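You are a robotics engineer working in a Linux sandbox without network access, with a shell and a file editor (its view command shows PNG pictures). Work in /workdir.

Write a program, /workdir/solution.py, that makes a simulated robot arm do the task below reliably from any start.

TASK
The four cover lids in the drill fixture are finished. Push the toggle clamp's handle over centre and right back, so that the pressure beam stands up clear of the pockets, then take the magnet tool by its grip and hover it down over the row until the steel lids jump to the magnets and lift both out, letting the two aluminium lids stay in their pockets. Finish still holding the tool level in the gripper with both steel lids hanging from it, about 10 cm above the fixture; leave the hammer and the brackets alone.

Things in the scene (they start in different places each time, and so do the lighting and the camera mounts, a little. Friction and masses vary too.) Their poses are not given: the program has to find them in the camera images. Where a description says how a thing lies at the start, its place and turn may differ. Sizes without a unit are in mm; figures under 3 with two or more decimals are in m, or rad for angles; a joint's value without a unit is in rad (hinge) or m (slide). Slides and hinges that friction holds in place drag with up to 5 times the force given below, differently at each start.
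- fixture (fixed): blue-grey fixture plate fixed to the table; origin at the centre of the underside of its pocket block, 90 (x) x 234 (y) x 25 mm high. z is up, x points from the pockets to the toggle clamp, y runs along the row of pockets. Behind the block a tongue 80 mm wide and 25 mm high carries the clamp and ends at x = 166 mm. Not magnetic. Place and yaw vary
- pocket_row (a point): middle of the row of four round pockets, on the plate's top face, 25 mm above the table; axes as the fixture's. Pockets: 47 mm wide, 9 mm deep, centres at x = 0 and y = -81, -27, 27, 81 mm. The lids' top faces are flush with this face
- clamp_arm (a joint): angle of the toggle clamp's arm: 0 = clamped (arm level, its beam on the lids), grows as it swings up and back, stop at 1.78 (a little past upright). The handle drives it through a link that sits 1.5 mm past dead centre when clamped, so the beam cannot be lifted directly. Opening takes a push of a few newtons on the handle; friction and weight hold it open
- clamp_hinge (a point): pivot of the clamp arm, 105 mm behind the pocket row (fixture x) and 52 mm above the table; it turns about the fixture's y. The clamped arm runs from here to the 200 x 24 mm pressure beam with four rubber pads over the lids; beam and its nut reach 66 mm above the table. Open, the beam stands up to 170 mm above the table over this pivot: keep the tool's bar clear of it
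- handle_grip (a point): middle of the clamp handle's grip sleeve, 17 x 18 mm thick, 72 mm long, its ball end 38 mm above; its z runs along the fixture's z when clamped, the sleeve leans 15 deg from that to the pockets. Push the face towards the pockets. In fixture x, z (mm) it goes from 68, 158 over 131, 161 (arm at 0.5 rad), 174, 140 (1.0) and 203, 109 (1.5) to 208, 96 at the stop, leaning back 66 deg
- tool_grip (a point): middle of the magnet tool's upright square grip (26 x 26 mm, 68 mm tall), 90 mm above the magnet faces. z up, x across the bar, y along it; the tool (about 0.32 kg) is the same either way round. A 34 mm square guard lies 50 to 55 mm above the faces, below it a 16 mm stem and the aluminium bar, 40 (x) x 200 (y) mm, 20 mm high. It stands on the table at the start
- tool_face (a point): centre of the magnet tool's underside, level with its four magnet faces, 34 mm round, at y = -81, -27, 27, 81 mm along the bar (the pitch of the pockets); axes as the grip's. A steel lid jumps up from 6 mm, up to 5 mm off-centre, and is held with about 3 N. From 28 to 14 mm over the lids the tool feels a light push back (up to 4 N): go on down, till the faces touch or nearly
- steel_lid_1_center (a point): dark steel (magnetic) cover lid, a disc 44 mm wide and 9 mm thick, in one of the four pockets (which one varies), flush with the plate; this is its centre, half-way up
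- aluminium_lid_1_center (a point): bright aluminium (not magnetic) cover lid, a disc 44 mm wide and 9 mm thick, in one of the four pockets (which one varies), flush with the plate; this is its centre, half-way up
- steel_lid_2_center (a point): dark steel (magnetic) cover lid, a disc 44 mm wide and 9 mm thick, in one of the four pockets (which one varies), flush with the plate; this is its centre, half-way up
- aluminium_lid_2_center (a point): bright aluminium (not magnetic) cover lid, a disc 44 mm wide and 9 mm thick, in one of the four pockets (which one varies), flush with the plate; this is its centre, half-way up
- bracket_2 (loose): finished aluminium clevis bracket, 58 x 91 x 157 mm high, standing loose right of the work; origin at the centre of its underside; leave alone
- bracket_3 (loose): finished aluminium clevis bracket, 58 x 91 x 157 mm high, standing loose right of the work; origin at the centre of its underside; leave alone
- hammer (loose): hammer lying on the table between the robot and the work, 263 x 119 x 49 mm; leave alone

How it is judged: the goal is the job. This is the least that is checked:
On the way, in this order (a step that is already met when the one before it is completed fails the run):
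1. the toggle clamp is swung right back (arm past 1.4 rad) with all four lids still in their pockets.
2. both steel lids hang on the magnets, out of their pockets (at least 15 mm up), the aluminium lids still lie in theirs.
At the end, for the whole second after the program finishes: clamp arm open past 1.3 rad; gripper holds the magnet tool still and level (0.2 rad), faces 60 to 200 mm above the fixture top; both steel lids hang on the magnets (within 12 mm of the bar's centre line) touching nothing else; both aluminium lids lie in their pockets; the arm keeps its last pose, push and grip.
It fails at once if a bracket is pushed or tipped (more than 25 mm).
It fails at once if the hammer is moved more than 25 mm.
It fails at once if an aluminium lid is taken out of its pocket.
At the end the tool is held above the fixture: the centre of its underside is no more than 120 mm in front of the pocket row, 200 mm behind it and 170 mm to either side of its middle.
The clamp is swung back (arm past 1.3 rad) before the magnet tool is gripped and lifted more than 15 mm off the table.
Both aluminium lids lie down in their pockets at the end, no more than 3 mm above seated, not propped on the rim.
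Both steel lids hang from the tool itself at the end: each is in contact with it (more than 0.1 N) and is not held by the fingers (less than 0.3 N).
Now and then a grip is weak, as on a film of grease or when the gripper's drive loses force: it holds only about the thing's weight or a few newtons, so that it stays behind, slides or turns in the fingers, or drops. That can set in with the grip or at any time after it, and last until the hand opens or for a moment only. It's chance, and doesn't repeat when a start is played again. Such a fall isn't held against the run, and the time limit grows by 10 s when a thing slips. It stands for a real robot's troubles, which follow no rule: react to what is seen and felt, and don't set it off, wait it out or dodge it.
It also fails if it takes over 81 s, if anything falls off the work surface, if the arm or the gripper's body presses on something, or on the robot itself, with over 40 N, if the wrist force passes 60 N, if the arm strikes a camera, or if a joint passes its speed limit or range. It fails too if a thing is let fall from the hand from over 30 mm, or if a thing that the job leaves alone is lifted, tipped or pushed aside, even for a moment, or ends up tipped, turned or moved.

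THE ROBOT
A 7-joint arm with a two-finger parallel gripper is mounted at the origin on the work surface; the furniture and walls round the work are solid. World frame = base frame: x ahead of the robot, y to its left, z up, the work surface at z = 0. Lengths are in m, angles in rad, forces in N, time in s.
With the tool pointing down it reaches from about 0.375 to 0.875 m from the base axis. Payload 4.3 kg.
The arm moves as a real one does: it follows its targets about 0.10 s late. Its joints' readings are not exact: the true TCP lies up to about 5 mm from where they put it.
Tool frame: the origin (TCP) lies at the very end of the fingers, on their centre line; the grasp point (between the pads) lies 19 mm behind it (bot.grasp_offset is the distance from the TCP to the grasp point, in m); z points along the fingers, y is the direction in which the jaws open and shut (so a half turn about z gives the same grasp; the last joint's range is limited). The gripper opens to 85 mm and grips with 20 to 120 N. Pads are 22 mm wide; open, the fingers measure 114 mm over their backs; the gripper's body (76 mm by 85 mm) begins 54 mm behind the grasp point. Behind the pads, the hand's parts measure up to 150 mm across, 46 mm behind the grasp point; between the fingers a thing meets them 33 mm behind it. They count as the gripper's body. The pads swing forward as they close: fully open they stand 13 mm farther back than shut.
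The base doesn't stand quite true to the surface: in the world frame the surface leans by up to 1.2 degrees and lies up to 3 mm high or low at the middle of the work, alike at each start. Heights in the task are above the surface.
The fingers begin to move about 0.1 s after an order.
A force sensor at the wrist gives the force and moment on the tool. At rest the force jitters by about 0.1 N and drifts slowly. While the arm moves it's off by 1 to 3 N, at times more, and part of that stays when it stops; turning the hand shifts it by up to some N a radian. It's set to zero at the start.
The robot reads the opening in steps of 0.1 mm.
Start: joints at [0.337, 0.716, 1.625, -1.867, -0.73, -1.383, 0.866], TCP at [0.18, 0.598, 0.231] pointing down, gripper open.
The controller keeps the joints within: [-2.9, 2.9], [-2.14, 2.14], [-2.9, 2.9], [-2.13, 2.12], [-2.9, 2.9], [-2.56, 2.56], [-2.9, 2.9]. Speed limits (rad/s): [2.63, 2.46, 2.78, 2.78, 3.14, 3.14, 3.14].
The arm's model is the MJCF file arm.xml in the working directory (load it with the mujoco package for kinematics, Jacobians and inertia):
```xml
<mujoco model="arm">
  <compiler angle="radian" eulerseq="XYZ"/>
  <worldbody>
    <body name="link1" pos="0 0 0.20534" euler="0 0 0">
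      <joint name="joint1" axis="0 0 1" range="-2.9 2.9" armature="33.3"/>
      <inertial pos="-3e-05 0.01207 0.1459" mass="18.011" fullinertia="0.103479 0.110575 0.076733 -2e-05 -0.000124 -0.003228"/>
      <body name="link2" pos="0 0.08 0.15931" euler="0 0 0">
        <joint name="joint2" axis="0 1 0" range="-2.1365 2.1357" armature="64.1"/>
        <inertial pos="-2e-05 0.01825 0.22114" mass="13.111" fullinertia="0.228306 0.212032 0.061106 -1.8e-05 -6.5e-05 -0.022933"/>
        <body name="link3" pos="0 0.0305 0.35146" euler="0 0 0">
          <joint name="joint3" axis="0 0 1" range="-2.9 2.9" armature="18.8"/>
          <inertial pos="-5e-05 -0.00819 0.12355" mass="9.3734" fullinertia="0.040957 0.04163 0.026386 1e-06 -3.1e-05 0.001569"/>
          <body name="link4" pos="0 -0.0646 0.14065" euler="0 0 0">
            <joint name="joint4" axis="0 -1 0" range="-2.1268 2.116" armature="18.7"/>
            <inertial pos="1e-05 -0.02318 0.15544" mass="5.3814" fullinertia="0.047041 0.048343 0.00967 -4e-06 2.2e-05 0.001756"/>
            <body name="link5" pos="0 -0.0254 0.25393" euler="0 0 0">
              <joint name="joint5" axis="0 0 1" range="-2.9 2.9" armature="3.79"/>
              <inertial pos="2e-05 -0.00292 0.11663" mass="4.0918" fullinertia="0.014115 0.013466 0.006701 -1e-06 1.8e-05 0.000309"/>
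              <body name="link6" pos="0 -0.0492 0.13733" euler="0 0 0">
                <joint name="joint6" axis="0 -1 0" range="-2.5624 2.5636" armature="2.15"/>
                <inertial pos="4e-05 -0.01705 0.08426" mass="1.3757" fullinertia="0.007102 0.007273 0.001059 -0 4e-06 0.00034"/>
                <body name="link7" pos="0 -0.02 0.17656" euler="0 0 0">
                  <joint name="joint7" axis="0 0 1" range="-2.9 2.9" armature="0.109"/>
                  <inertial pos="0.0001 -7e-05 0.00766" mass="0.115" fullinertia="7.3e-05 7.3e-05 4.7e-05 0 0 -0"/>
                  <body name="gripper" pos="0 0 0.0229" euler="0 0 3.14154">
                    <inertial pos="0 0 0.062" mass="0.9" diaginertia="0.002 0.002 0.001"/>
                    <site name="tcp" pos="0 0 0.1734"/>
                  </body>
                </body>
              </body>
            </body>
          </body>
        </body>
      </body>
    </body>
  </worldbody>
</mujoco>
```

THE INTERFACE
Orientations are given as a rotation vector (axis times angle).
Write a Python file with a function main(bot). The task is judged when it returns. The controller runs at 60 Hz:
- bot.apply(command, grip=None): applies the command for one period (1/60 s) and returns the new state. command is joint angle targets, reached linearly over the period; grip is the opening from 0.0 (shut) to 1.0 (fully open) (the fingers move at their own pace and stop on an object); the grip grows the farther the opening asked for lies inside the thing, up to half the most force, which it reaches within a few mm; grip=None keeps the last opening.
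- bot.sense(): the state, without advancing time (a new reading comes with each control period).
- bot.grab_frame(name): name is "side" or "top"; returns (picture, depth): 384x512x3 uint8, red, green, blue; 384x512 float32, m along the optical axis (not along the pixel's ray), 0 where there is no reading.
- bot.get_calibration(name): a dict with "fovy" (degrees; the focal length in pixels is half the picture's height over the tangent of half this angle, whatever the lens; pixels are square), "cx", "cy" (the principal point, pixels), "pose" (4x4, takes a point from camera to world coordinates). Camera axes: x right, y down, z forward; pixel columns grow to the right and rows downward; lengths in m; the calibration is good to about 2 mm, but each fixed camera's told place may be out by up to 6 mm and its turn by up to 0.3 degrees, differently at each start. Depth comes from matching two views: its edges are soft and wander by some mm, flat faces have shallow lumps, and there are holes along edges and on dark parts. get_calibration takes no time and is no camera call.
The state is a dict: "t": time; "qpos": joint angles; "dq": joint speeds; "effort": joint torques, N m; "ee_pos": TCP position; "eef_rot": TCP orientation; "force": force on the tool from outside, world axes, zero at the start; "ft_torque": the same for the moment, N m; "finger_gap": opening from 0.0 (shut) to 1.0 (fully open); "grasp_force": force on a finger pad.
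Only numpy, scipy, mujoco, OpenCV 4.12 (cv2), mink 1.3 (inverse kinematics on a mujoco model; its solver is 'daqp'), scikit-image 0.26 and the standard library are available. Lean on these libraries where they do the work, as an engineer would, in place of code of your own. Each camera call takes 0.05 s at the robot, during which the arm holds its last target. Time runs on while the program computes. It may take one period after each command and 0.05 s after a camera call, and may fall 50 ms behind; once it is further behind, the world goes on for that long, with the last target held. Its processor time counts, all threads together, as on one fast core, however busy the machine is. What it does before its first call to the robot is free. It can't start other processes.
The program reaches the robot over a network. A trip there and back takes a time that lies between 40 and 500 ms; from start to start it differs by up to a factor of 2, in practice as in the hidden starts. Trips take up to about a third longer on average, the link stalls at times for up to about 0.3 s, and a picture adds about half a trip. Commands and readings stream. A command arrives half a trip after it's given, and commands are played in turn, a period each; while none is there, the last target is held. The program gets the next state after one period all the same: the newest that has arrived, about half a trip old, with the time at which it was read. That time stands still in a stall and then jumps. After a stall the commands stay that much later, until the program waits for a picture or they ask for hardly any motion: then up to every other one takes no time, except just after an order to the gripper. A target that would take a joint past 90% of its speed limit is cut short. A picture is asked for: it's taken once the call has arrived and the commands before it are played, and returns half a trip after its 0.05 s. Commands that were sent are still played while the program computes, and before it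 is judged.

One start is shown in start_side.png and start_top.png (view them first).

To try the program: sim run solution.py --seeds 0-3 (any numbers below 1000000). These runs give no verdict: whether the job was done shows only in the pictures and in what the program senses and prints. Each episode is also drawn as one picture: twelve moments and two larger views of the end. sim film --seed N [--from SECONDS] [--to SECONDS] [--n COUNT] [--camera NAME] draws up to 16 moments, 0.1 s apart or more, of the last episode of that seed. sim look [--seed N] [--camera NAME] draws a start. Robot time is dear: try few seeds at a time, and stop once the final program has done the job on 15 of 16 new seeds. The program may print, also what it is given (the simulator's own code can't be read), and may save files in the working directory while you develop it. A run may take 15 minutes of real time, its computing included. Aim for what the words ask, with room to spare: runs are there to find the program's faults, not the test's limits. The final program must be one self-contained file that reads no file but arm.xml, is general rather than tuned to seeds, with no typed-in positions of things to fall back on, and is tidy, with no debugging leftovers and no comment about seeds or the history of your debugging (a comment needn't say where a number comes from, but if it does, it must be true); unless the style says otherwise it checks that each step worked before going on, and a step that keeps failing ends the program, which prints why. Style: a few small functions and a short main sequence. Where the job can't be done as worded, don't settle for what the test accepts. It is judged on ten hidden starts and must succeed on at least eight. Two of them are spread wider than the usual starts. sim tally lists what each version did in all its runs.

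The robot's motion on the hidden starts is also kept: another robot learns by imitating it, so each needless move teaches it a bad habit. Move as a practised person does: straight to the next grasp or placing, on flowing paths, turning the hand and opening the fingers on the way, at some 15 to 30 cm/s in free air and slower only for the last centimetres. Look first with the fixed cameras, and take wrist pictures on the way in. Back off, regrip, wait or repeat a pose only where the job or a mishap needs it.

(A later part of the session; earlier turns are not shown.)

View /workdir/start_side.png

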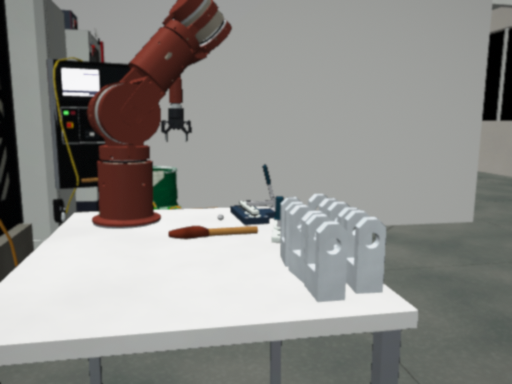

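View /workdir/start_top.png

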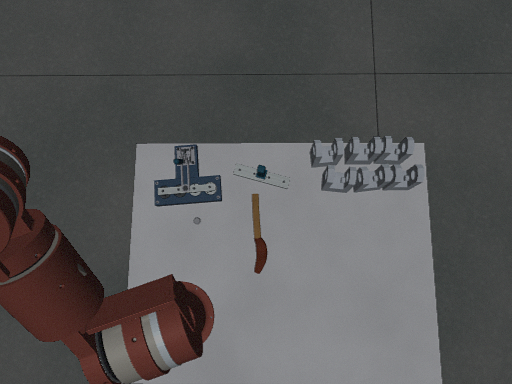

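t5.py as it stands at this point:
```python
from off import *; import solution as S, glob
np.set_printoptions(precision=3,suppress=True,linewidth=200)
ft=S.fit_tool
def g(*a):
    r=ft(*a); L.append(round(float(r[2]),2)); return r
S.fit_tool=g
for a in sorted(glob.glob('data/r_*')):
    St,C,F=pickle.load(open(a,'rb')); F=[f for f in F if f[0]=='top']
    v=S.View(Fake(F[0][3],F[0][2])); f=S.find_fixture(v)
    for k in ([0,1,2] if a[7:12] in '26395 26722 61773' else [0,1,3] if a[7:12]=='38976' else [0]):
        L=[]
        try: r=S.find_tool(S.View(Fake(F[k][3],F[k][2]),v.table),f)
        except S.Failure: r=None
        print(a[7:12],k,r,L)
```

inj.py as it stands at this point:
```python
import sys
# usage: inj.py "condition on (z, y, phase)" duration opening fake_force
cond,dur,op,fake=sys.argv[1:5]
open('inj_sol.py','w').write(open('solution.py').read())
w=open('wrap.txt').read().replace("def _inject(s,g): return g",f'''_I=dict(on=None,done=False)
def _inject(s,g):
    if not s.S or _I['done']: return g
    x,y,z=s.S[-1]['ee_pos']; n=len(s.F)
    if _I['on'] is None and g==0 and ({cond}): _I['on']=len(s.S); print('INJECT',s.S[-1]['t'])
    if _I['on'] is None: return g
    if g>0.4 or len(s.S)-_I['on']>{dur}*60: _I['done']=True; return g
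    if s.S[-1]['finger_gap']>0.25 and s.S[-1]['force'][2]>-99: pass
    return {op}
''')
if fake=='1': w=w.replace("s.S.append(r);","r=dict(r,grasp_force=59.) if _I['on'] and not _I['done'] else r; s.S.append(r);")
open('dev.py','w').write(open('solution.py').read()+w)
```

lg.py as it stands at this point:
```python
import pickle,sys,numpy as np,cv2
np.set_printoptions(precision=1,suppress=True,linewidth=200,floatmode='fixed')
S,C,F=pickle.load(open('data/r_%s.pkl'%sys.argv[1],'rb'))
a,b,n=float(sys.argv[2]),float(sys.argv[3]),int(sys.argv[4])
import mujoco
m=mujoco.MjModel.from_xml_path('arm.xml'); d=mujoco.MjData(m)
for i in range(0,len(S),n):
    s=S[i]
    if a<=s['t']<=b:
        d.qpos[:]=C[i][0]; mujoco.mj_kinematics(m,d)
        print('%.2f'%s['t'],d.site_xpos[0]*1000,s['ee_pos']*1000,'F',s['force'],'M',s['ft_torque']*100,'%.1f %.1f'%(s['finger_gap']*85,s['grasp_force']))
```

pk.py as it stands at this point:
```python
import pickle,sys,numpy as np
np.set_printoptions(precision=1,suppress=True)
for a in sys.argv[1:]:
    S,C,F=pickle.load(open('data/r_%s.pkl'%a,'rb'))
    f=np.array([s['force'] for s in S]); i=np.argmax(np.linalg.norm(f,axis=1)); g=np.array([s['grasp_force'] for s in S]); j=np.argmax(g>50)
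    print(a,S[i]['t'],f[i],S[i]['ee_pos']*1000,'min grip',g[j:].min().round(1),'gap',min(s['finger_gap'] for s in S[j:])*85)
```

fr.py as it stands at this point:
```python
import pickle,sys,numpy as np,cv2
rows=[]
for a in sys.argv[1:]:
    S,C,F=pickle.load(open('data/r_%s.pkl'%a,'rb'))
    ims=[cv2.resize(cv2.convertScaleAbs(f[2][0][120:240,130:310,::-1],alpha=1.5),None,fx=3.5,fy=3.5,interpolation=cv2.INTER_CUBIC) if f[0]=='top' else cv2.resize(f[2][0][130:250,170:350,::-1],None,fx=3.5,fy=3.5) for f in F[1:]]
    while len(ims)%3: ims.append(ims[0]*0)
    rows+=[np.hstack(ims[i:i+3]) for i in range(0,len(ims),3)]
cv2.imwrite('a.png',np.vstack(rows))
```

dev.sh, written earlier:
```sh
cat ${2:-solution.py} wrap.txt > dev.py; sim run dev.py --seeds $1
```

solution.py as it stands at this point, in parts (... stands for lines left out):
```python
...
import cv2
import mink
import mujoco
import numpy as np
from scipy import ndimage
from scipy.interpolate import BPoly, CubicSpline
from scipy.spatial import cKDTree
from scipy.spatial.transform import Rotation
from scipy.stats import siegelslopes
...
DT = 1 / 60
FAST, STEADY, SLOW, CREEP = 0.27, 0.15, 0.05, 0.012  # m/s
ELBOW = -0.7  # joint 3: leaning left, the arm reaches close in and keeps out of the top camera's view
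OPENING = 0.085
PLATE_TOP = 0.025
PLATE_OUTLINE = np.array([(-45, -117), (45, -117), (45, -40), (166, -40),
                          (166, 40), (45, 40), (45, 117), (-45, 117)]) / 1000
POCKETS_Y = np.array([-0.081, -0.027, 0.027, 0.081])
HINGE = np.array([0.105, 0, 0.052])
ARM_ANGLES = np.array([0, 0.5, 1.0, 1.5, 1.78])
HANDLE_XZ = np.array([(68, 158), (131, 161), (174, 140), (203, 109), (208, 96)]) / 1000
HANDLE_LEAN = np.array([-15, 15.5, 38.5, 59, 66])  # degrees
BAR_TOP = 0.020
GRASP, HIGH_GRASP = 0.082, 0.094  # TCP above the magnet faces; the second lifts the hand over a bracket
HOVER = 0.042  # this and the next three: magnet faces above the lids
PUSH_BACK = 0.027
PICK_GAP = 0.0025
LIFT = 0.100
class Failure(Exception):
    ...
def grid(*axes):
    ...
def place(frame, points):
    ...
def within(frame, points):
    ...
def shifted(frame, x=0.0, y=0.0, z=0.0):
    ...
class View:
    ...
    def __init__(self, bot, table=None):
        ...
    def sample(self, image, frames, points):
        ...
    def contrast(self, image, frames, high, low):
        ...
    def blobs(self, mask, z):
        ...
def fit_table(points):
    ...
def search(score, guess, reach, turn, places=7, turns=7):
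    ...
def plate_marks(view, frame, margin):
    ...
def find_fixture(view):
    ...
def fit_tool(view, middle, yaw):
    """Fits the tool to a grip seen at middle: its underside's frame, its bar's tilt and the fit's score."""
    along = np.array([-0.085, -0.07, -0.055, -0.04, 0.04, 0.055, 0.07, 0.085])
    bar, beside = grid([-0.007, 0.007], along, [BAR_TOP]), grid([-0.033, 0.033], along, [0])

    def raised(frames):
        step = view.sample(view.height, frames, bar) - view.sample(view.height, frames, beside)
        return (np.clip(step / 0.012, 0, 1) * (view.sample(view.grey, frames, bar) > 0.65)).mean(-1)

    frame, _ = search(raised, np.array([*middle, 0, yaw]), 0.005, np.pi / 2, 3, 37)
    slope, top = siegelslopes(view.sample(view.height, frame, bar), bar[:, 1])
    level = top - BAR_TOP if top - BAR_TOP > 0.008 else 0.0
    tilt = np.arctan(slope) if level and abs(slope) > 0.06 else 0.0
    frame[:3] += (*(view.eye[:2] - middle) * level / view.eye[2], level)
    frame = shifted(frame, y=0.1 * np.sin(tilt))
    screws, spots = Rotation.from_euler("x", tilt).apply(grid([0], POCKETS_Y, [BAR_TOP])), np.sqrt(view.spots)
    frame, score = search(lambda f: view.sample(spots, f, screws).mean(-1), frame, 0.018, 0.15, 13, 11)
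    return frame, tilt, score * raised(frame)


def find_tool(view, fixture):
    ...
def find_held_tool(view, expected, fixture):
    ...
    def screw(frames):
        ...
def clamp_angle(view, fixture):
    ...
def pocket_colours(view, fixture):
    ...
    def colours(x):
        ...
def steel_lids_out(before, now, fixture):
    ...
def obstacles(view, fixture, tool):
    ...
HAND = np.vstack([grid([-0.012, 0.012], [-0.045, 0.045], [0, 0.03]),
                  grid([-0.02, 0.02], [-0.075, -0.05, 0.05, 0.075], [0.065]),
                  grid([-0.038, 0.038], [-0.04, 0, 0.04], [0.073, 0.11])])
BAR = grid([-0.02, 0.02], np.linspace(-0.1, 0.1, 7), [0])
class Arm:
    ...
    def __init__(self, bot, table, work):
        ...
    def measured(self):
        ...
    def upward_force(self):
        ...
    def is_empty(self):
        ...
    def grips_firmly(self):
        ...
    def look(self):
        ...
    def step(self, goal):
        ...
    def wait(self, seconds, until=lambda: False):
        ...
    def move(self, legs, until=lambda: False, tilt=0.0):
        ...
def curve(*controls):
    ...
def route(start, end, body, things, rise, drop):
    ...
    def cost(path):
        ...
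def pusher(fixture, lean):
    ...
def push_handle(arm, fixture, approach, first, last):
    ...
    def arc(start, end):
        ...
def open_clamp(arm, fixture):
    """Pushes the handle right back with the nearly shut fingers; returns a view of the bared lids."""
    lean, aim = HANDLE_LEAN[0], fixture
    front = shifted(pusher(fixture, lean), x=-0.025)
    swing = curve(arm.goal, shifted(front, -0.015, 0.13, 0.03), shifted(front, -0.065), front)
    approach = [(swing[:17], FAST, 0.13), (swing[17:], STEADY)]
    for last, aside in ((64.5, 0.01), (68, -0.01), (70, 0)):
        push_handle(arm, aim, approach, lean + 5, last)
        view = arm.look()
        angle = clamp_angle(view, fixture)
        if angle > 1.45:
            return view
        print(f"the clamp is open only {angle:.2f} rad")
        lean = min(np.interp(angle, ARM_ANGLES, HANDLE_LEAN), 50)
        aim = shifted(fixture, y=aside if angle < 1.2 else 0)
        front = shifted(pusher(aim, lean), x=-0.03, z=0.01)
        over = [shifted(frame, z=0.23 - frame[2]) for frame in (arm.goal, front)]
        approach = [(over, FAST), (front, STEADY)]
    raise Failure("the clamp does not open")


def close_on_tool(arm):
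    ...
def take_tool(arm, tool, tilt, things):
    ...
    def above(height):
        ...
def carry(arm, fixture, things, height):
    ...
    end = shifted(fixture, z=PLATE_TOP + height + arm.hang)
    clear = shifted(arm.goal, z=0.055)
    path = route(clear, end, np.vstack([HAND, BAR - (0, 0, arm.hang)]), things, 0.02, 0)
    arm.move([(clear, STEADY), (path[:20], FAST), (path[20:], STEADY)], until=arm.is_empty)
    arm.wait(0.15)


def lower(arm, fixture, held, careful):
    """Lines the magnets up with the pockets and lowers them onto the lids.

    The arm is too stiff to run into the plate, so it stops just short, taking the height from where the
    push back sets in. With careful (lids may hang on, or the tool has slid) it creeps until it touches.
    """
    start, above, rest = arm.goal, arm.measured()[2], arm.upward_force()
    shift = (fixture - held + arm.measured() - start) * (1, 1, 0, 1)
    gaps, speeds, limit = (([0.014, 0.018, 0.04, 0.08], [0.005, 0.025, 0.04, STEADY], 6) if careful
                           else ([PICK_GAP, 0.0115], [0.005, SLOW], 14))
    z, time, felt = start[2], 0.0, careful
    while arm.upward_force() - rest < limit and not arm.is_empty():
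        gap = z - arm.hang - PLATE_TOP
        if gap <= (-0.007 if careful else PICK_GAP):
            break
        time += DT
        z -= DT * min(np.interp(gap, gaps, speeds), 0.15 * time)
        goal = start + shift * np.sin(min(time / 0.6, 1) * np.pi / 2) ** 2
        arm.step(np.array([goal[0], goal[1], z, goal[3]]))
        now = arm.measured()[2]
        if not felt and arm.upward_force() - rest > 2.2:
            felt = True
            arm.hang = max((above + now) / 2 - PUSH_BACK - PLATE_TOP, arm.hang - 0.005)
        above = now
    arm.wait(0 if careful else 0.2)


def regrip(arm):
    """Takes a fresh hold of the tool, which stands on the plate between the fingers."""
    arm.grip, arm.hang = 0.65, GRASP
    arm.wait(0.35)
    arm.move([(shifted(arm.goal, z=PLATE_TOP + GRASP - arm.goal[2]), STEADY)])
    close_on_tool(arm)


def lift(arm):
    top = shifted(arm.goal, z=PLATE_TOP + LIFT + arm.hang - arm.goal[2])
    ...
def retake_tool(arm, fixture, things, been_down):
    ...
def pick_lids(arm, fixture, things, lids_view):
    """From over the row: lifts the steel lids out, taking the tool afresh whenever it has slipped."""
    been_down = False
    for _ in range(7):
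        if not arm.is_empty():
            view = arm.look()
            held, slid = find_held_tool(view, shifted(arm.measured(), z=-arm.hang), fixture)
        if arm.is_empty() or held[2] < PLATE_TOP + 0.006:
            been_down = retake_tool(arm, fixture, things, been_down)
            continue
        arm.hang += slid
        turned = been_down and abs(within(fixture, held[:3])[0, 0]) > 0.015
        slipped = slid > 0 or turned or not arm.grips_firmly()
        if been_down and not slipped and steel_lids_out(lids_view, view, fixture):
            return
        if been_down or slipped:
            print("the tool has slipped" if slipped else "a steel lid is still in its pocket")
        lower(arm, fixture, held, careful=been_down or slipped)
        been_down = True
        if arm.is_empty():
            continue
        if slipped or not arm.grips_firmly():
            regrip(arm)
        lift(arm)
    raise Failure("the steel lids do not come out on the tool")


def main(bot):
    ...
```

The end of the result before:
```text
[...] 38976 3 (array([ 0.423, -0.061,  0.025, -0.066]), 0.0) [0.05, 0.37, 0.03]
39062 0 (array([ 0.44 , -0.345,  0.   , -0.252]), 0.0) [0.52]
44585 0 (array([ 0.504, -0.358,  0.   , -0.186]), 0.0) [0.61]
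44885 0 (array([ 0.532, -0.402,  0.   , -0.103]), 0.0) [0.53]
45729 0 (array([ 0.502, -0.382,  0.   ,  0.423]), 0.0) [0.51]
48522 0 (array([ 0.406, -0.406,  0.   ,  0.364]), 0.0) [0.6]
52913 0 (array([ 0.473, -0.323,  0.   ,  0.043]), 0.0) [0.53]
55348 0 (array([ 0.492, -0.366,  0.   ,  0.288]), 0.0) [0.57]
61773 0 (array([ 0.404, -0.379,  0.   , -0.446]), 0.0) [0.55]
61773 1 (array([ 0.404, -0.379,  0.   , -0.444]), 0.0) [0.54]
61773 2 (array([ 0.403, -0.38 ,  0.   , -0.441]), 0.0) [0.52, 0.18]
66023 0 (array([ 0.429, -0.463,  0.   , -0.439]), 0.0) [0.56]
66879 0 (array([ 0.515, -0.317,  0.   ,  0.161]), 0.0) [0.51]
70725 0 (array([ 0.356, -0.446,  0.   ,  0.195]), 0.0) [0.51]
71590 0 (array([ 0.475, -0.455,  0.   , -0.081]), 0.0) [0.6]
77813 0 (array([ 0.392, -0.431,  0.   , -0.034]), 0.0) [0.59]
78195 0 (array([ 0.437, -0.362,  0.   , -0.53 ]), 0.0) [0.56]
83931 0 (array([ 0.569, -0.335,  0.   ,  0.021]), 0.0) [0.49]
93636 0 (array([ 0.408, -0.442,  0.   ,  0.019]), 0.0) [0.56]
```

```bash
cd /workdir; python - <<'E'
s=open('solution.py').read()
s=s.replace('''    level = top - BAR_TOP if top - BAR_TOP > 0.008 else 0.0
    tilt = np.arctan(slope) if level and abs(slope) > 0.06 else 0.0
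''','''    tilt = np.arctan(slope) if abs(slope) > 0.09 else 0.0
    level = top - BAR_TOP if tilt or top - BAR_TOP > 0.012 else 0.0
''')
open('solution.py','w').write(s)
E
cat >> t5.py <<'E'
St,C,F=pickle.load(open('data/r_26395.pkl','rb')); v=S.View(Fake(F[0][3],F[0][2])); f=S.find_fixture(v)
S.fit_tool=lambda *a:(print(a[1],ft(*a)),ft(*a))[1]; S.find_tool(v,f)
E
python t5.py | tail -2
f(){ grep -v 'drawn\|printed\|find_fixture\|clamp_angle\|1 run' | sed 's/(forces smoothed.*limit)//'; }
python inj.py "n==2 and z>0.135" 0.07 0.32 1; sim run dev.py --seeds 31 | f
python inj.py "n==2 and y>-0.3 and z>0.13" 0.4 0.32 1; sim run dev.py --seeds 32 | f
python inj.py "n==2 and y>-0.25 and z>0.13" 0.06 0.308 1; sim run dev.py --seeds 34 | f
python inj.py "n==3 and len(s.S)-s.F[-1][1]>100 and z>0.16" 0.06 0.308 1; sim run dev.py --seeds 35 | f
python inj.py "n==2 and z>0.13" 20 0.301 0; sim run dev.py --seeds 36 | f
```

```text
[ 0.455 -0.44 ] (array([ 0.452, -0.438,  0.   ,  0.428]), 0.0, np.float32(0.5311926))
[ 0.431 -0.434] (array([ 0.452, -0.438,  0.   ,  0.424]), 0.0, np.float32(0.5289895))
seed 31: ran (23.97 s, 0.08 s of it while the program computed)
  peaks : {'wrist_N': 15.74, 'joint_speed': 0.5}
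    log 26395
       find_tool (array([ 0.4518, -0.4379,  0.    ,  0.4284]), 0.0)
    INJECT 10.8417
    the tool has left the fingers
       find_tool (array([ 0.4422, -0.2746,  0.0107,  0.2445]), 0.17644162548834094)
       find_held_tool [0.7, -0.1, 142.5, 'dyaw', 0.006, 'yaw', 0.006, 'slid', -0.0155]
    a steel lid is still in its pocket
       lower (0.0785, 20.6167)
       find_held_tool [-2.3, 0.2, 125.3, 'dyaw', 0.012, 'yaw', 0.006, 'slid', 0.0]
    done: the tool is held over the fixture and both steel lids are out of their pockets
seed 32: ran (39.64 s, 0.15 s of it while the program computed)
  peaks : {'wrist_N': 23.17, 'joint_speed': 0.6}
    log 26722
       find_tool (array([ 0.4327, -0.2857,  0.    ,  0.3936]), 0.0)
    INJECT 10.3167
    the tool has left the fingers
       find_tool (array([ 0.4246, -0.0958,  0.0169,  0.3494]), 0.23860261584233414)
       find_held_tool [-7.3, 9.7, 137.3, 'dyaw', 0.022, 'yaw', 0.021, 'slid', -0.0111]
    a steel lid is still in its pocket
       lower (0.0829, 19.35)
       find_held_tool [0.1, -0.1, 124.8, 'dyaw', 0.022, 'yaw', 0.0, 'slid', 0.0]
    a steel lid is still in its pocket
       lower (0.0829, 22.825)
       find_held_tool [0.7, 0.3, 125.0, 'dyaw', 0.02, 'yaw', -0.002, 'slid', 0.0]
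    a steel lid is still in its pocket
       lower (0.0829, 26.175)
       find_held_tool [-0.1, -0.0, 124.8, 'dyaw', 0.023, 'yaw', 0.002, 'slid', 0.0]
    a steel lid is still in its pocket
       lower (0.0829, 29.9333)
       find_held_tool [2.0, 1.2, 125.7, 'dyaw', 0.016, 'yaw', -0.007, 'slid', 0.0]
    a steel lid is still in its pocket
       lower (0.0829, 33.3083)
       find_held_tool [0.2, -0.0, 125.2, 'dyaw', 0.019, 'yaw', 0.004, 'slid', 0.0]
    a steel lid is still in its pocket
       lower (0.0829, 36.625)
    stopped: the steel lids do not come out on the tool
seed 34: ran (22.47 s, 0.1 s of it while the program computed)
  peaks : {'wrist_N': 10.17, 'joint_speed': 0.53}
    log 15457
       find_tool (array([ 0.4343, -0.4437,  0.    ,  0.1489]), 0.0)
    the tool has left the fingers
       find_tool (array([ 0.4338, -0.4437,  0.    ,  0.1567]), 0.0)
       find_held_tool [2.7, -2.3, 69.2, 'dyaw', 0.014, 'yaw', 0.016, 'slid', 0.0]
       lower (0.0836, 19.0167)
       find_held_tool [0.7, -2.4, 125.0, 'dyaw', 0.012, 'yaw', -0.002, 'slid', 0.0]
    done: the tool is held over the fixture and both steel lids are out of their pockets
seed 35: ran (24.17 s, 0.09 s of it while the program computed)
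  peaks : {'wrist_N': 28.94, 'joint_speed': 0.46}
    log 28857
       find_tool (array([ 0.5384, -0.2877,  0.    , -0.3144]), 0.0)
       find_held_tool [3.1, 2.6, 67.5, 'dyaw', 0.009, 'yaw', 0.01, 'slid', 0.0]
       lower (0.0824, 13.1)
    INJECT 14.1583
       find_held_tool [-2.6, -2.1, 105.1, 'dyaw', 0.01, 'yaw', 0.001, 'slid', 0.0196]
    the tool has slipped
       lower (0.1021, 18.9333)
       find_held_tool [3.7, -0.4, 125.1, 'dyaw', 0.011, 'yaw', 0.002, 'slid', 0.0]
    done: the tool is held over the fixture and both steel lids are out of their pockets
seed 36: ran (21.57 s, 0.07 s of it while the program computed)
  peaks : {'wrist_N': 50.21, 'joint_speed': 0.51}
    log 75654
       find_tool (array([ 0.4842, -0.3796,  0.    , -0.2917]), 0.0)
    INJECT 10.475
       find_held_tool [0.5, -1.6, 67.3, 'dyaw', 0.012, 'yaw', 0.014, 'slid', 0.0]
    the tool has slipped
       lower (0.082, 16.4417)
       find_held_tool [3.7, -2.0, 125.6, 'dyaw', 0.015, 'yaw', 0.003, 'slid', 0.0]
    done: the tool is held over the fixture and both steel lids are out of their pockets
```

```bash
cd /workdir; python lg.py 15457 9.4 11.6 4; python pk.py 75654 28857; python lg.py 75654 15.6 18.2 4; python lg.py 26722 18.5 19.6 4; python fr.py 26722
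```

View /workdir/a.png

```text
9.43 [ 435.5 -444.3   79.1] [ 435.5 -444.1   78.5] F [ 0.1  0.1 -0.1] M [-0.7 -1.0  0.9] 63.7 0.0
9.49 [ 435.5 -444.3   79.1] [ 435.5 -444.1   78.5] F [ 0.2  0.2 -0.2] M [-1.6 -1.0 -2.3] 58.0 0.0
9.54 [ 435.5 -444.3   79.1] [ 435.5 -444.2   78.5] F [0.2 0.1 0.0] M [-0.1 -0.9  0.4] 50.7 0.0
9.59 [ 435.5 -444.3   79.1] [ 435.6 -444.3   78.6] F [0.2 0.1 0.1] M [-0.7 -0.4 -0.5] 43.2 0.0
9.69 [ 435.5 -444.3   79.1] [ 435.8 -444.2   78.9] F [0.3 0.1 0.0] M [-0.2 -3.0 -0.7] 31.6 0.0
9.77 [ 435.5 -444.3   79.1] [ 435.7 -444.0   78.9] F [0.1 2.8 1.9] M [37.8  7.8 -2.8] 28.9 0.8
9.82 [ 435.5 -444.3   79.1] [ 435.6 -443.9   79.0] F [ 0.3  0.1 -0.1] M [-1.0 -1.3 -0.9] 27.0 0.0
9.89 [ 435.5 -444.3   79.1] [ 435.6 -443.9   79.1] F [-0.5  2.4 12.7] M [22.0 11.1 -5.5] 25.4 43.8
9.96 [ 435.5 -444.3   79.2] [ 435.6 -443.9   79.1] F [-0.7  0.5  1.9] M [-11.9  16.5  -4.5] 25.2 58.6
10.02 [ 435.6 -444.3   79.8] [ 435.6 -443.9   79.1] F [-0.6  0.5  0.6] M [-12.7  18.4  -5.0] 25.2 58.7
10.10 [ 435.6 -444.3   82.2] [ 435.6 -443.9   79.1] F [-0.4  0.3  0.4] M [-15.2  10.5  -2.8] 25.2 58.7
10.14 [ 435.7 -444.4   87.2] [ 435.6 -443.9   79.1] F [-0.1  0.6 -2.6] M [-12.1  -0.0  -1.8] 25.6 27.2
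10.22 [ 435.8 -444.4   94.8] [ 435.6 -443.9   79.1] F [ 0.0  0.7 -1.4] M [-9.4  2.7 -0.3] 25.7 15.2
10.28 [ 435.9 -444.5  104.2] [ 435.7 -443.9   79.2] F [-0.1  0.9 -1.6] M [-5.0  1.9 -1.9] 25.7 14.9
10.37 [ 436.1 -444.3  114.1] [ 436.2 -444.2   80.4] F [-0.2  1.4 -1.8] M [3.5 2.8 0.1] 25.7 14.8
10.39 [ 436.2 -442.2  123.7] [ 436.5 -444.4   81.3] F [ 0.5  0.9 -2.2] M [ 5.8 -1.9  0.4] 25.7 14.8
10.50 [ 436.3 -436.3  132.1] [ 433.9 -443.4   90.3] F [-0.3  0.3 -1.6] M [-25.7  -9.6  -0.4] 25.7 11.8
10.56 [ 436.3 -425.4  138.5] [ 432.1 -442.6   98.5] F [-0.2  0.2 -1.4] M [-21.7  -1.5  -0.3] 25.7 9.2
10.62 [ 436.3 -410.4  142.7] [ 432.4 -442.6  108.4] F [-0.8  0.4 -0.8] M [ 6.3  2.5 -0.3] 25.6 8.6
10.69 [ 436.1 -393.0  145.1] [ 435.1 -442.7  121.9] F [ 0.6 -0.7 -0.8] M [-25.6  -3.3  -0.7] 24.3 12.7
10.74 [ 436.1 -379.6  146.3] [ 437.1 -441.3  130.1] F [ 0.6 -1.0  0.0] M [-10.3  -1.0  -0.8] 16.3 0.0
10.82 [ 436.1 -379.6  146.3] [ 441.1 -433.7  141.6] F [ 1.0 -1.3  1.0] M [-12.4  -5.0  -0.2] 2.9 0.0
10.89 [ 436.1 -379.6  146.3] [ 441.3 -418.8  146.8] F [ 1.2 -0.7 -0.0] M [-6.2 -3.1 -1.3] 0.0 0.0
10.92 [ 436.1 -379.6  146.3] [ 441.0 -412.1  147.9] F [ 1.2 -0.0  0.4] M [-5.4 -3.2 -2.2] 0.0 0.0
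10.99 [ 436.1 -379.6  146.3] [ 439.8 -390.8  149.6] F [-0.2  1.4  0.8] M [ 6.8 -4.1 -0.0] 0.0 0.0
11.10 [ 436.1 -379.6  146.3] [ 438.1 -371.7  150.5] F [-0.3  2.4  0.4] M [15.9 -0.4 -2.0] 0.0 0.0
11.17 [ 436.1 -379.6  146.3] [ 438.4 -371.9  150.2] F [0.1 0.9 0.4] M [ 3.3 -2.0 -1.0] 0.5 0.0
11.22 [ 436.1 -379.6  147.0] [ 438.6 -374.7  149.1] F [-0.7  0.5  0.3] M [-1.0 -4.3  0.3] 8.3 0.0
11.28 [ 436.1 -379.6  150.3] [ 438.2 -377.6  147.7] F [-0.2  0.8 -0.2] M [-3.0 -3.3  0.5] 16.9 0.0
11.33 [ 436.2 -379.7  158.0] [ 437.2 -379.2  146.4] F [0.4 0.0 0.0] M [-3.4 -3.7 -1.4] 24.5 0.0
11.43 [ 436.4 -379.8  170.7] [ 435.8 -380.3  145.2] F [0.2 0.4 0.1] M [ 0.7 -0.8 -0.4] 39.4 0.0
11.47 [ 436.7 -379.9  186.9] [ 435.7 -380.4  145.2] F [0.3 0.4 0.1] M [-0.7 -2.6 -0.0] 45.5 0.0
11.56 [ 437.5 -379.8  204.1] [ 435.0 -381.2  146.5] F [ 0.3  0.3 -0.9] M [-0.8 -4.5  0.6] 57.8 0.0
75654 16.625 [-1.9  0.  53.2] [ 433.9 -109.7  104.2] min grip 0.0 gap 25.225292740046836
28857 20.725 [-2.5  0.9 34.2] [425.8 -26.  108.9] min grip 0.0 gap 24.588290398126464
15.62 [ 433.8 -109.5  106.4] [ 433.8 -109.7  108.4] F [-0.4  0.4 -5.1] M [  0.3 -15.5  -1.9] 25.6 19.3
15.71 [ 433.8 -109.5  106.1] [ 433.8 -109.7  108.0] F [-0.2  0.0 -5.0] M [ -0.4 -16.0  -2.4] 25.6 19.3
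15.76 [ 433.8 -109.5  105.8] [ 433.8 -109.7  107.8] F [-0.2  0.2 -4.9] M [ -0.8 -16.9  -1.1] 25.6 19.3
15.84 [ 433.8 -109.5  105.4] [ 433.8 -109.7  107.4] F [-0.2  0.3 -5.0] M [  1.3 -19.7  -0.2] 25.6 19.3
15.91 [ 433.8 -109.5  105.1] [ 433.8 -109.7  107.0] F [-0.1  0.4 -5.1] M [ -1.6 -16.4  -2.5] 25.6 19.3
15.97 [ 433.8 -109.5  104.8] [ 433.8 -109.7  106.7] F [-0.1  0.4 -5.0] M [ -1.6 -18.9  -1.7] 25.6 19.3
16.03 [ 433.8 -109.5  104.4] [ 433.8 -109.7  106.4] F [-0.1  0.3 -4.8] M [ -0.5 -19.6  -2.6] 25.6 19.3
16.11 [ 433.8 -109.5  104.1] [ 433.8 -109.7  106.0] F [ 0.1  0.2 -5.1] M [ -0.7 -17.4  -2.4] 25.6 19.3
16.18 [ 433.8 -109.5  103.8] [ 433.8 -109.7  105.7] F [-0.1  0.2 -4.9] M [ -3.2 -21.3  -1.5] 25.6 19.3
16.24 [ 433.8 -109.5  103.4] [ 433.8 -109.6  105.4] F [-0.1  0.3 -4.9] M [ -1.2 -21.2  -2.6] 25.6 19.3
16.31 [ 433.8 -109.5  103.1] [ 433.8 -109.6  105.0] F [-0.3  0.5 -5.0] M [ -1.7 -21.9  -2.8] 25.6 19.3
16.35 [ 433.7 -109.5  102.8] [ 433.8 -109.6  104.8] F [-0.2  0.3 -4.9] M [ -0.8 -21.7  -3.2] 25.6 19.3
16.44 [ 433.7 -109.5  102.4] [ 433.8 -109.7  104.4] F [-0.2 -1.0  3.4] M [ 14.9 -16.4  -1.6] 25.6 20.3
16.50 [ 433.7 -109.5  102.4] [ 433.8 -109.7  104.3] F [-0.1  2.2 38.1] M [ 74.2   0.9 -10.8] 25.7 23.6
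16.57 [ 433.7 -109.5  102.4] [ 433.8 -109.7  104.2] F [-0.8  0.8 43.7] M [ 35.1  15.4 -15.9] 25.7 24.1
16.64 [ 433.7 -109.5  102.4] [ 433.9 -109.7  104.2] F [-1.9 -0.6 50.5] M [  2.6  45.9 -16.7] 25.7 24.6
16.70 [ 433.7 -109.5  102.4] [ 433.9 -109.7  104.0] F [-4.1  1.0 47.5] M [ 27.1  81.7 -18.7] 25.7 24.3
16.76 [ 433.7 -109.5  102.4] [ 434.0 -109.7  103.8] F [-4.7  0.4 48.1] M [ 17.3  86.7 -20.0] 25.7 24.4
16.84 [ 433.7 -109.5  102.4] [ 434.0 -109.6  103.3] F [-2.0  1.7 -1.0] M [11.7  4.8 -0.6] 27.1 0.0
16.90 [ 433.7 -109.5  102.6] [ 434.1 -109.6  102.9] F [-0.7  0.3 -0.3] M [-1.0 -2.2 -0.2] 35.3 0.0
16.98 [ 433.8 -109.5  103.0] [ 433.8 -109.6  102.5] F [-0.9 -0.1  0.0] M [-1.1 -1.4 -0.1] 46.4 0.0
17.04 [ 433.8 -109.5  103.8] [ 433.7 -109.6  102.4] F [-0.7  0.1  0.0] M [-1.0 -1.8  0.2] 54.8 0.0
17.10 [ 433.8 -109.5  104.6] [ 433.7 -109.7  102.4] F [-0.6  0.1  0.0] M [-0.6 -1.5  0.6] 55.3 0.0
17.18 [ 433.8 -109.5  105.1] [ 433.7 -109.7  102.4] F [-0.6  0.1 -0.1] M [-1.0 -0.8  1.8] 55.3 0.0
17.24 [ 433.8 -109.5  105.3] [ 433.7 -109.7  102.4] F [-0.6  0.2  0.0] M [-1.3 -1.3  0.9] 55.3 0.0
17.27 [ 433.8 -109.5  105.4] [ 433.7 -109.7  102.4] F [-0.6  0.2 -0.0] M [-3.3 -0.1  0.3] 55.3 0.0
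17.37 [ 433.8 -109.5  105.4] [ 433.7 -109.7  102.4] F [-0.7  0.2  0.1] M [ 0.8 -1.7 -1.3] 55.3 0.0
17.43 [ 433.8 -109.5  105.4] [ 433.7 -109.6  102.4] F [-0.7  0.3  0.0] M [ 0.9 -0.8 -0.1] 55.3 0.0
17.51 [ 433.8 -109.5  105.4] [ 433.6 -110.0  102.8] F [-0.8  0.3  0.4] M [ 1.5 -2.5 -0.4] 55.3 0.0
17.54 [ 433.8 -109.5  105.4] [ 433.6 -110.3  103.2] F [-1.0  0.2  0.0] M [-0.5 -2.5 -0.1] 55.3 0.0
17.64 [ 433.8 -109.5  105.4] [ 433.7 -110.8  104.4] F [-0.9  0.3  0.1] M [-1.9 -2.3  1.4] 55.3 0.0
17.71 [ 433.8 -109.5  105.4] [ 433.9 -110.7  104.9] F [-0.8  0.4 -0.1] M [-1.8 -2.4  0.8] 48.9 0.0
17.77 [ 433.8 -109.5  105.4] [ 433.7 -110.4  105.1] F [-0.6  0.3 -0.2] M [ 0.4 -2.1 -0.3] 41.5 0.0
17.82 [ 433.8 -109.5  105.4] [ 433.6 -110.2  105.1] F [-0.5  0.4  0.1] M [ 1.9 -2.1  0.3] 35.9 0.0
17.88 [ 433.8 -109.5  105.4] [ 433.5 -110.1  105.1] F [-0.7  0.3 -0.0] M [-0.0 -0.7 -1.0] 31.9 0.0
17.96 [ 433.8 -109.5  105.4] [ 433.3 -110.2  105.2] F [-0.8  0.2 -0.1] M [-2.1 -0.8  0.4] 29.3 0.0
18.03 [ 433.8 -109.5  105.4] [ 433.1 -110.2  105.2] F [-1.2  4.9  3.0] M [74.7  0.5 -2.8] 26.6 1.5
18.08 [ 433.8 -109.5  105.4] [ 433.1 -110.2  105.2] F [-0.6  0.1 20.4] M [22.3 -4.9 -6.9] 25.5 40.0
18.15 [ 433.8 -109.5  105.4] [ 433.1 -110.1  105.3] F [-0.7 -2.7 13.2] M [-32.5   3.1  -4.6] 25.2 57.9
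18.50 [443.4  21.9 152.3] [443.9  21.6 170.2] F [-1.1 -0.4 -3.6] M [-1.4 -3.3 -0.6] 25.1 59.0
18.57 [443.3  21.9 149.1] [442.8  21.5 163.0] F [-1.3  0.1 -4.0] M [-2.7 -1.9 -1.2] 25.1 59.0
18.64 [443.3  22.0 146.3] [442.5  21.3 156.6] F [-0.2  0.4 -4.0] M [-1.5 -3.7  0.1] 25.1 59.0
18.70 [443.2  22.0 143.8] [442.8  21.2 153.0] F [-0.1 -0.0 -3.7] M [-2.3 -4.3 -1.3] 25.1 59.0
18.77 [443.2  22.1 141.3] [443.3  21.3 149.8] F [-0.4 -0.1 -3.2] M [-1.5 -6.5  0.6] 25.1 59.0
18.83 [443.1  22.1 139.0] [443.6  21.6 147.4] F [-0.5 -0.1 -3.1] M [-0.3 -5.7 -0.9] 25.1 59.0
18.90 [443.1  22.1 136.7] [443.7  21.8 145.3] F [-0.0  0.3 -3.5] M [-1.4 -4.5 -2.1] 25.1 59.0
18.98 [443.1  22.2 134.6] [443.7  22.0 142.9] F [-0.4  0.4 -3.9] M [ 0.4 -2.1  1.8] 25.1 59.0
19.02 [443.0  22.2 132.6] [443.6  22.1 141.1] F [-0.6  0.7 -3.4] M [-2.7 -3.0 -1.3] 25.1 59.0
19.09 [443.0  22.2 130.6] [443.4  22.3 138.7] F [-1.0 -0.0  1.9] M [ 1.8  8.0 -0.4] 25.1 59.6
19.17 [443.0  22.3 128.8] [443.3  22.3 136.0] F [-0.4  0.3  0.3] M [ 1.3 -0.6 -0.9] 25.1 59.5
19.23 [442.9  22.3 127.0] [443.2  22.3 133.8] F [-0.5  0.7  2.4] M [ 1.8  1.7 -0.2] 25.1 59.5
19.30 [442.9  22.3 125.3] [443.2  22.3 131.8] F [-0.6  0.2  2.0] M [ 2.4 -0.4  0.7] 25.1 59.6
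19.37 [442.9  22.3 124.3] [443.1  22.3 129.9] F [-0.7  0.6  3.3] M [-0.8  1.2  1.1] 25.1 59.6
19.43 [442.9  22.3 124.3] [443.0  22.3 128.1] F [0.0 0.7 2.1] M [-0.0 -0.5  0.8] 25.1 59.7
19.49 [442.9  22.3 124.5] [443.0  22.3 126.5] F [-0.2  0.6  0.9] M [-1.3 -5.4  0.6] 25.1 59.5
19.54 [442.9  22.3 125.3] [442.9  22.3 125.3] F [-0.1  0.2 -0.0] M [-2.1 -9.1 -0.9] 25.1 59.5
```

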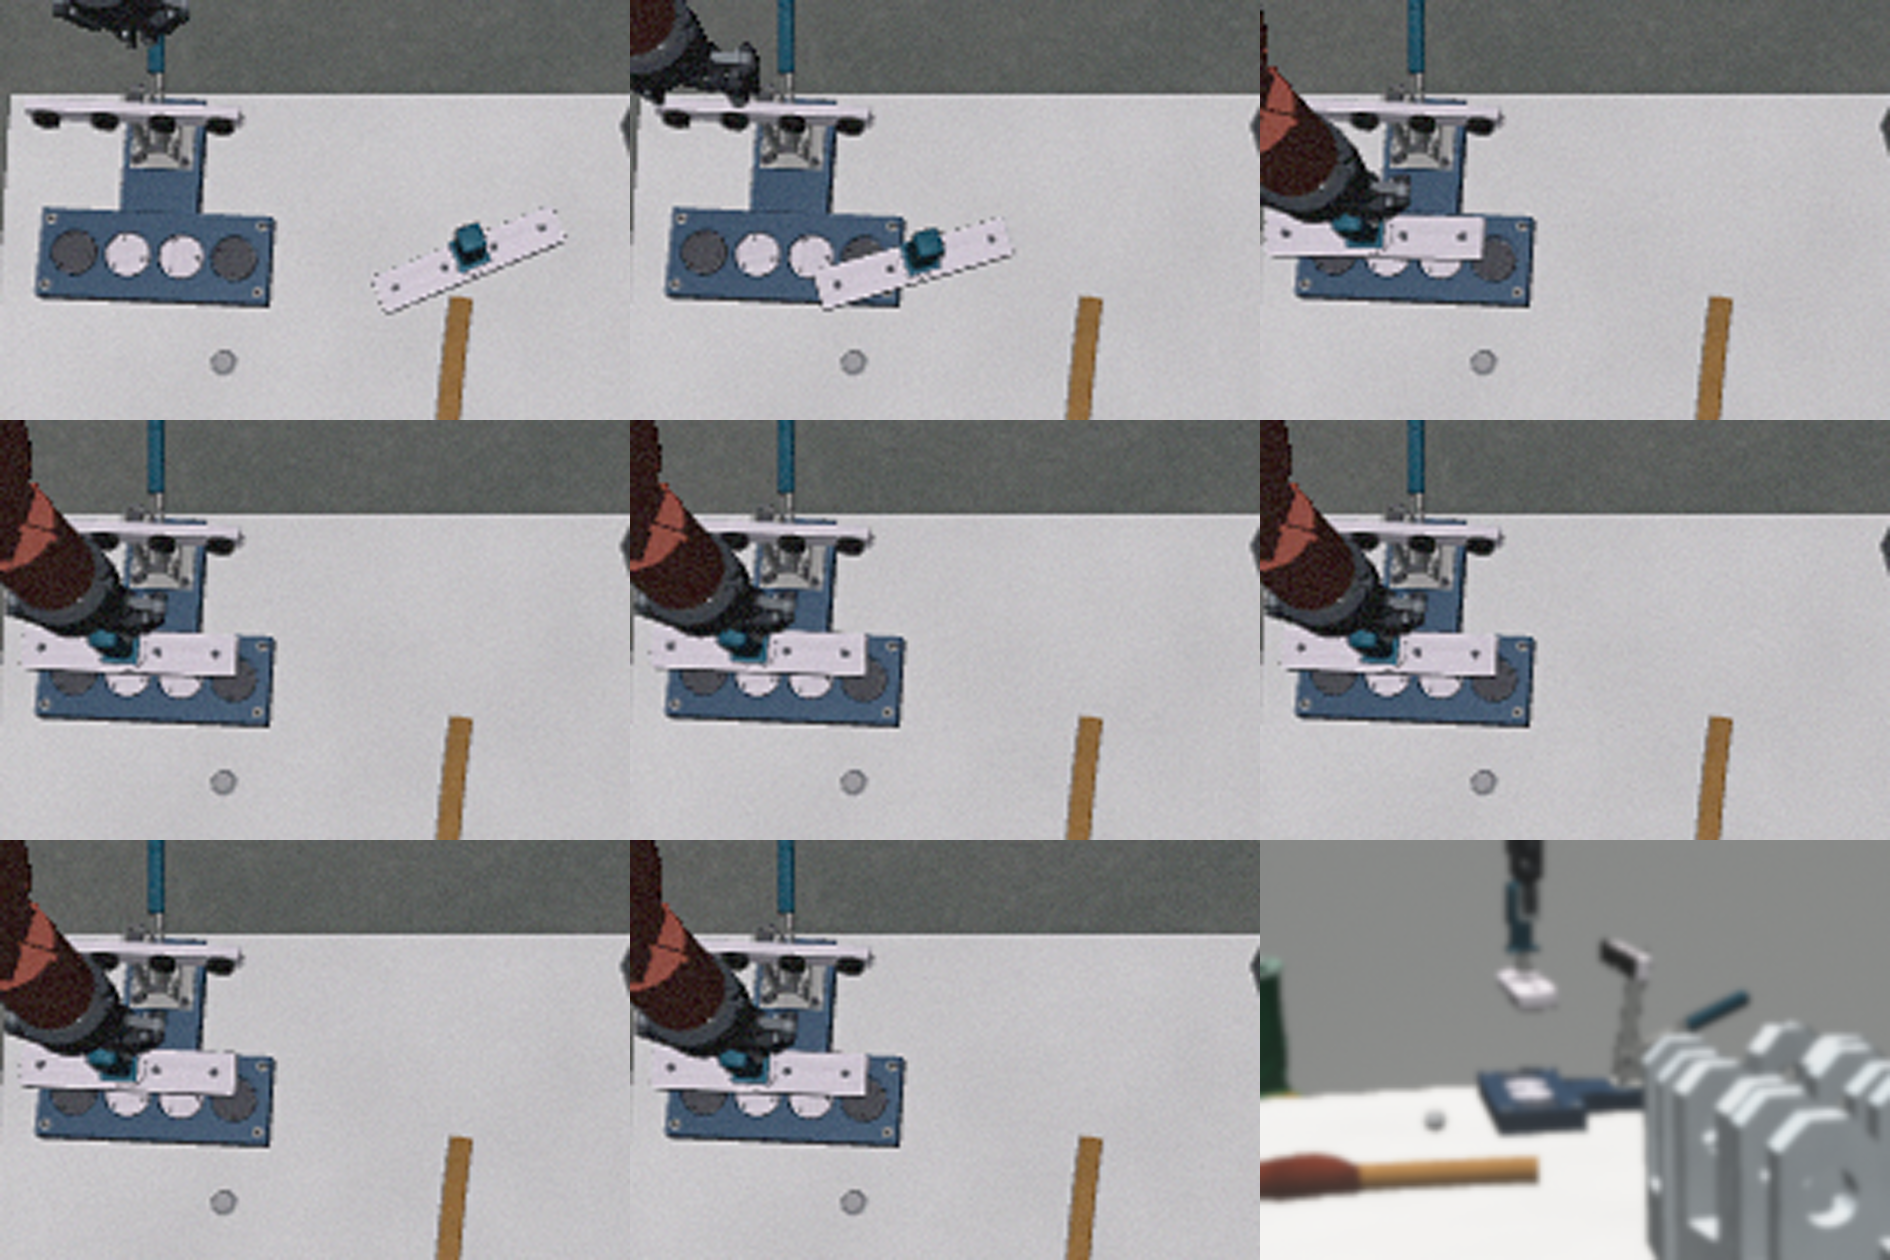

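```bash
cd /workdir; python - <<'E'
s=open('solution.py').read()
a=s.index("def lower("); b=s.index("def regrip(")
s=s[:a]+'''def lower(arm, fixture, held, careful):
    """Lines the magnets up with the pockets and lowers them until they nearly touch the lids.

    The arm is too stiff to run into the plate, so it takes its height from where the push back sets in.
    With careful (lids may hang on and miss their pockets, or the tool has slid) it creeps the last part.
    """
    def gap(z):
        return z - arm.hang - PLATE_TOP

    gaps, speeds = (([0.012, 0.018, 0.045, 0.09], [0.0035, 0.035, 0.04, STEADY]) if careful
                    else ([PICK_GAP, 0.0115], [0.005, SLOW]))
    start, above, rest = arm.goal, arm.measured()[2], arm.upward_force()
    shift = (fixture - held + arm.measured() - start) * (1, 1, 0, 1)
    z, time, feeling = start[2], 0.0, gap(above) > PUSH_BACK + 0.006
    while gap(z) > PICK_GAP and not arm.is_empty():
        time += DT
        z -= DT * min(np.interp(gap(z), gaps, speeds), 0.15 * time)
        arm.step(shifted(start + shift * np.sin(min(time / 0.6, 1) * np.pi / 2) ** 2, z=z - start[2]))
        now, push = arm.measured()[2], arm.upward_force() - rest
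        if gap(now) > HOVER:
            rest += 0.2 * push
        elif feeling and push > 2.2:
            feeling = False
            arm.hang += max(gap((above + now) / 2) - PUSH_BACK, -0.005)
        elif push > (6 if gap(now) < 0.01 else 14):
            arm.step(shifted(arm.goal, z=now + 0.001 - z))
            break
        above = now
    arm.wait(0.2)


'''+s[b:]
s=s.replace('''"a steel lid is still in its pocket"''','''"the steel lids are not out yet"''')
open('solution.py','w').write(s)
E
cat > kin.py <<'E'
import numpy as np, mujoco, solution as S
from scipy.spatial.transform import Rotation as R
from scipy.spatial import cKDTree
m=mujoco.MjModel.from_xml_path('arm.xml'); d=mujoco.MjData(m)
class B:
    def __init__(s): s.q=np.array([0.337,0.716,1.625,-1.867,-0.73,-1.383,0.866]); s.v=0; s.e=0; s.arm=None; s.n=0; s.q4=0
    def sense(s):
        d.qpos[:]=s.q; mujoco.mj_kinematics(m,d)
        return dict(qpos=s.q,ee_pos=d.site_xpos[0].copy(),eef_rot=R.from_matrix(d.site_xmat[0].reshape(3,3)).as_rotvec(),force=np.zeros(3),finger_gap=.3,grasp_force=60)
    def apply(s,q,g):
        s.v=max(s.v,abs(q-s.q).max()*60); s.q=q; r=s.sense(); s.e=max(s.e,np.linalg.norm(r['ee_pos']-s.arm.goal[:3])); s.n+=1; s.q4=min(s.q4,q[3]); return r
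rng=np.random.default_rng(0); S.clamp_angle=lambda *a:1.6; S.Arm.look=lambda s:None
np.set_printoptions(precision=2,suppress=True)
for i in range(14):
    fx=np.array([rng.uniform(.37,.47),rng.uniform(-.15,.12),0,rng.uniform(-.35,.35)]); t=np.array([rng.uniform(.33,.6),fx[1]-rng.uniform(.27,.42),0,rng.uniform(-1.2,1.2)])
    b=B(); a=S.Arm(b,np.eye(4),fx); b.arm=a; T=cKDTree([[5,5,5.]])
    S.open_clamp(a,fx); S.take_tool(a,t,0.,T); S.carry(a,fx,T,S.HOVER); S.lower(a,fx,fx,False); S.lift(a)
    print(fx,t,'v %.2f err %.1f mm t %.1f q4 %.2f'%(b.v,b.e*1e3,b.n/60,b.q4))
E
python kin.py
f(){ grep -v 'drawn\|printed\|find_fixture\|1 run' | sed 's/(forces smoothed.*limit)//'; }
python inj.py "n==2 and y>-0.3 and z>0.13" 0.4 0.32 1; sim run dev.py --seeds 32 | f
python inj.py "n==2 and y>-0.25 and z>0.13" 0.06 0.308 1; sim run dev.py --seeds 37 | f
python inj.py "n==3 and len(s.S)-s.F[-1][1]>100 and z>0.16" 0.06 0.308 1; sim run dev.py --seeds 38 | f
python inj.py "n==2 and z>0.13" 20 0.301 0; sim run dev.py --seeds 36 | f
sed 's/lean, aim = HANDLE_LEAN\[0\], fixture/lean, aim = HANDLE_LEAN[0], shifted(fixture, y=-0.024)/; s/front = shifted(pusher(fixture, lean), x=-0.025)/front = shifted(pusher(aim, lean), x=-0.025)/' solution.py > miss.py; sh dev.sh 39 miss.py | f
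```

```text
[ 0.43 -0.08  0.   -0.32] [ 0.33 -0.47  0.    0.99] v 1.68 err 0.1 mm t 14.5 q4 -2.09
[0.43 0.05 0.   0.03] [ 0.58 -0.35  0.   -1.19] v 1.09 err 0.1 mm t 13.9 q4 -2.08
[ 0.46 -0.14  0.    0.16] [ 0.38 -0.54  0.    0.1 ] v 1.55 err 0.2 mm t 15.0 q4 -2.10
[ 0.4  -0.04  0.   -0.33] [ 0.36 -0.41  0.    0.35] v 1.27 err 0.1 mm t 13.9 q4 -2.10
[ 0.43 -0.05  0.    0.35] [ 0.59 -0.42  0.    0.36] v 1.66 err 0.2 mm t 14.4 q4 -2.10
[ 0.44 -0.04  0.   -0.26] [ 0.52 -0.39  0.   -0.46] v 1.01 err 0.1 mm t 13.8 q4 -2.08
[0.42 0.09 0.   0.3 ] [ 0.43 -0.27  0.   -0.43] v 1.26 err 0.1 mm t 13.7 q4 -2.10
[ 0.43 -0.06  0.   -0.08] [ 0.57 -0.36  0.    0.3 ] v 1.30 err 0.1 mm t 13.6 q4 -2.10
[0.38 0.07 0.   0.2 ] [ 0.39 -0.33  0.   -1.06] v 1.67 err 0.3 mm t 14.0 q4 -2.10
[ 0.4  -0.11  0.   -0.03] [ 0.55 -0.41  0.   -1.08] v 1.69 err 0.3 mm t 13.8 q4 -2.10
[ 0.41 -0.1   0.   -0.29] [ 0.49 -0.41  0.    0.41] v 1.42 err 0.1 mm t 13.7 q4 -2.10
[ 0.39  0.1   0.   -0.09] [ 0.36 -0.26  0.    1.03] v 1.66 err 0.1 mm t 13.5 q4 -2.10
[ 0.41  0.11  0.   -0.  ] [ 0.44 -0.26  0.    1.19] v 1.70 err 0.1 mm t 13.5 q4 -2.07
[ 0.46 -0.03  0.    0.18] [ 0.46 -0.38  0.    0.69] v 1.12 err 0.1 mm t 14.1 q4 -2.09
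seed 32: ran (25.82 s, 0.08 s of it while the program computed)
  peaks : {'wrist_N': 23.16, 'joint_speed': 0.59}
    log 26722
       find_tool (array([ 0.4327, -0.2857,  0.    ,  0.3936]), 0.0)
       clamp_angle 1.61
    INJECT 10.3167
    the tool has left the fingers
       find_tool (array([ 0.4245, -0.096 ,  0.0178,  0.3448]), 0.2261191667535867)
       find_held_tool [-7.0, 10.8, 135.9, 'dyaw', 0.016, 'yaw', 0.016, 'slid', -0.0098]
    the steel lids are not out yet
       lower (0.0886, 22.5)
       find_held_tool [2.0, 0.9, 125.3, 'dyaw', 0.016, 'yaw', -0.001, 'slid', 0.0]
    done: the tool is held over the fixture and both steel lids are out of their pockets
seed 37: ran (21.58 s, 0.08 s of it while the program computed)
  peaks : {'wrist_N': 20.28, 'joint_speed': 0.52}
    log 55825
       find_tool (array([ 0.3714, -0.3776,  0.    , -0.5622]), 0.0)
       clamp_angle 1.63
    INJECT 11.275
       find_held_tool [-0.4, 1.6, 55.2, 'dyaw', 0.01, 'yaw', 0.008, 'slid', 0.012]
    the tool has slipped
       lower (0.094, 16.125)
       find_held_tool [2.4, -2.0, 124.9, 'dyaw', 0.015, 'yaw', 0.005, 'slid', 0.0]
    done: the tool is held over the fixture and both steel lids are out of their pockets
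seed 38: ran (25.12 s, 0.08 s of it while the program computed)
  peaks : {'wrist_N': 38.23, 'joint_speed': 0.44}
    log 81355
       find_tool (array([ 0.5356, -0.3484,  0.    ,  0.0082]), 0.0)
       clamp_angle 1.59
       find_held_tool [0.8, 3.9, 67.0, 'dyaw', 0.014, 'yaw', 0.017, 'slid', 0.0]
       lower (0.0847, 13.5167)
    INJECT 14.5917
       find_held_tool [2.0, -1.1, 101.9, 'dyaw', 0.013, 'yaw', -0.002, 'slid', 0.0229]
    the tool has slipped
       lower (0.1026, 19.6667)
       find_held_tool [2.4, -0.1, 125.2, 'dyaw', 0.019, 'yaw', 0.007, 'slid', 0.0]
    done: the tool is held over the fixture and both steel lids are out of their pockets
seed 36: ran (21.12 s, 0.09 s of it while the program computed)
  peaks : {'wrist_N': 35.65, 'joint_speed': 0.51}
    log 75654
       find_tool (array([ 0.4842, -0.3796,  0.    , -0.2917]), 0.0)
       clamp_angle 1.62
    INJECT 10.475
       find_held_tool [0.5, -1.6, 67.3, 'dyaw', 0.013, 'yaw', 0.014, 'slid', 0.0]
    the tool has slipped
       lower (0.0821, 16.0083)
       find_held_tool [2.7, -2.3, 125.6, 'dyaw', 0.008, 'yaw', -0.004, 'slid', 0.0]
    done: the tool is held over the fixture and both steel lids are out of their pockets
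seed 39: ran (22.78 s, 0.09 s of it while the program computed)
  peaks : {'wrist_N': 21.68, 'joint_speed': 0.4}
    log 39718
       find_tool (array([ 0.4605, -0.4242,  0.    , -0.366 ]), 0.0)
       clamp_angle 0.0
    the clamp is open only 0.00 rad
       clamp_angle 1.67
       find_held_tool [-1.0, -5.5, 67.5, 'dyaw', 0.03, 'yaw', 0.03, 'slid', 0.0]
       lower (0.0847, 19.525)
       find_held_tool [3.0, 1.1, 124.9, 'dyaw', 0.0, 'yaw', -0.03, 'slid', 0.0]
    done: the tool is held over the fixture and both steel lids are out of their pockets
```

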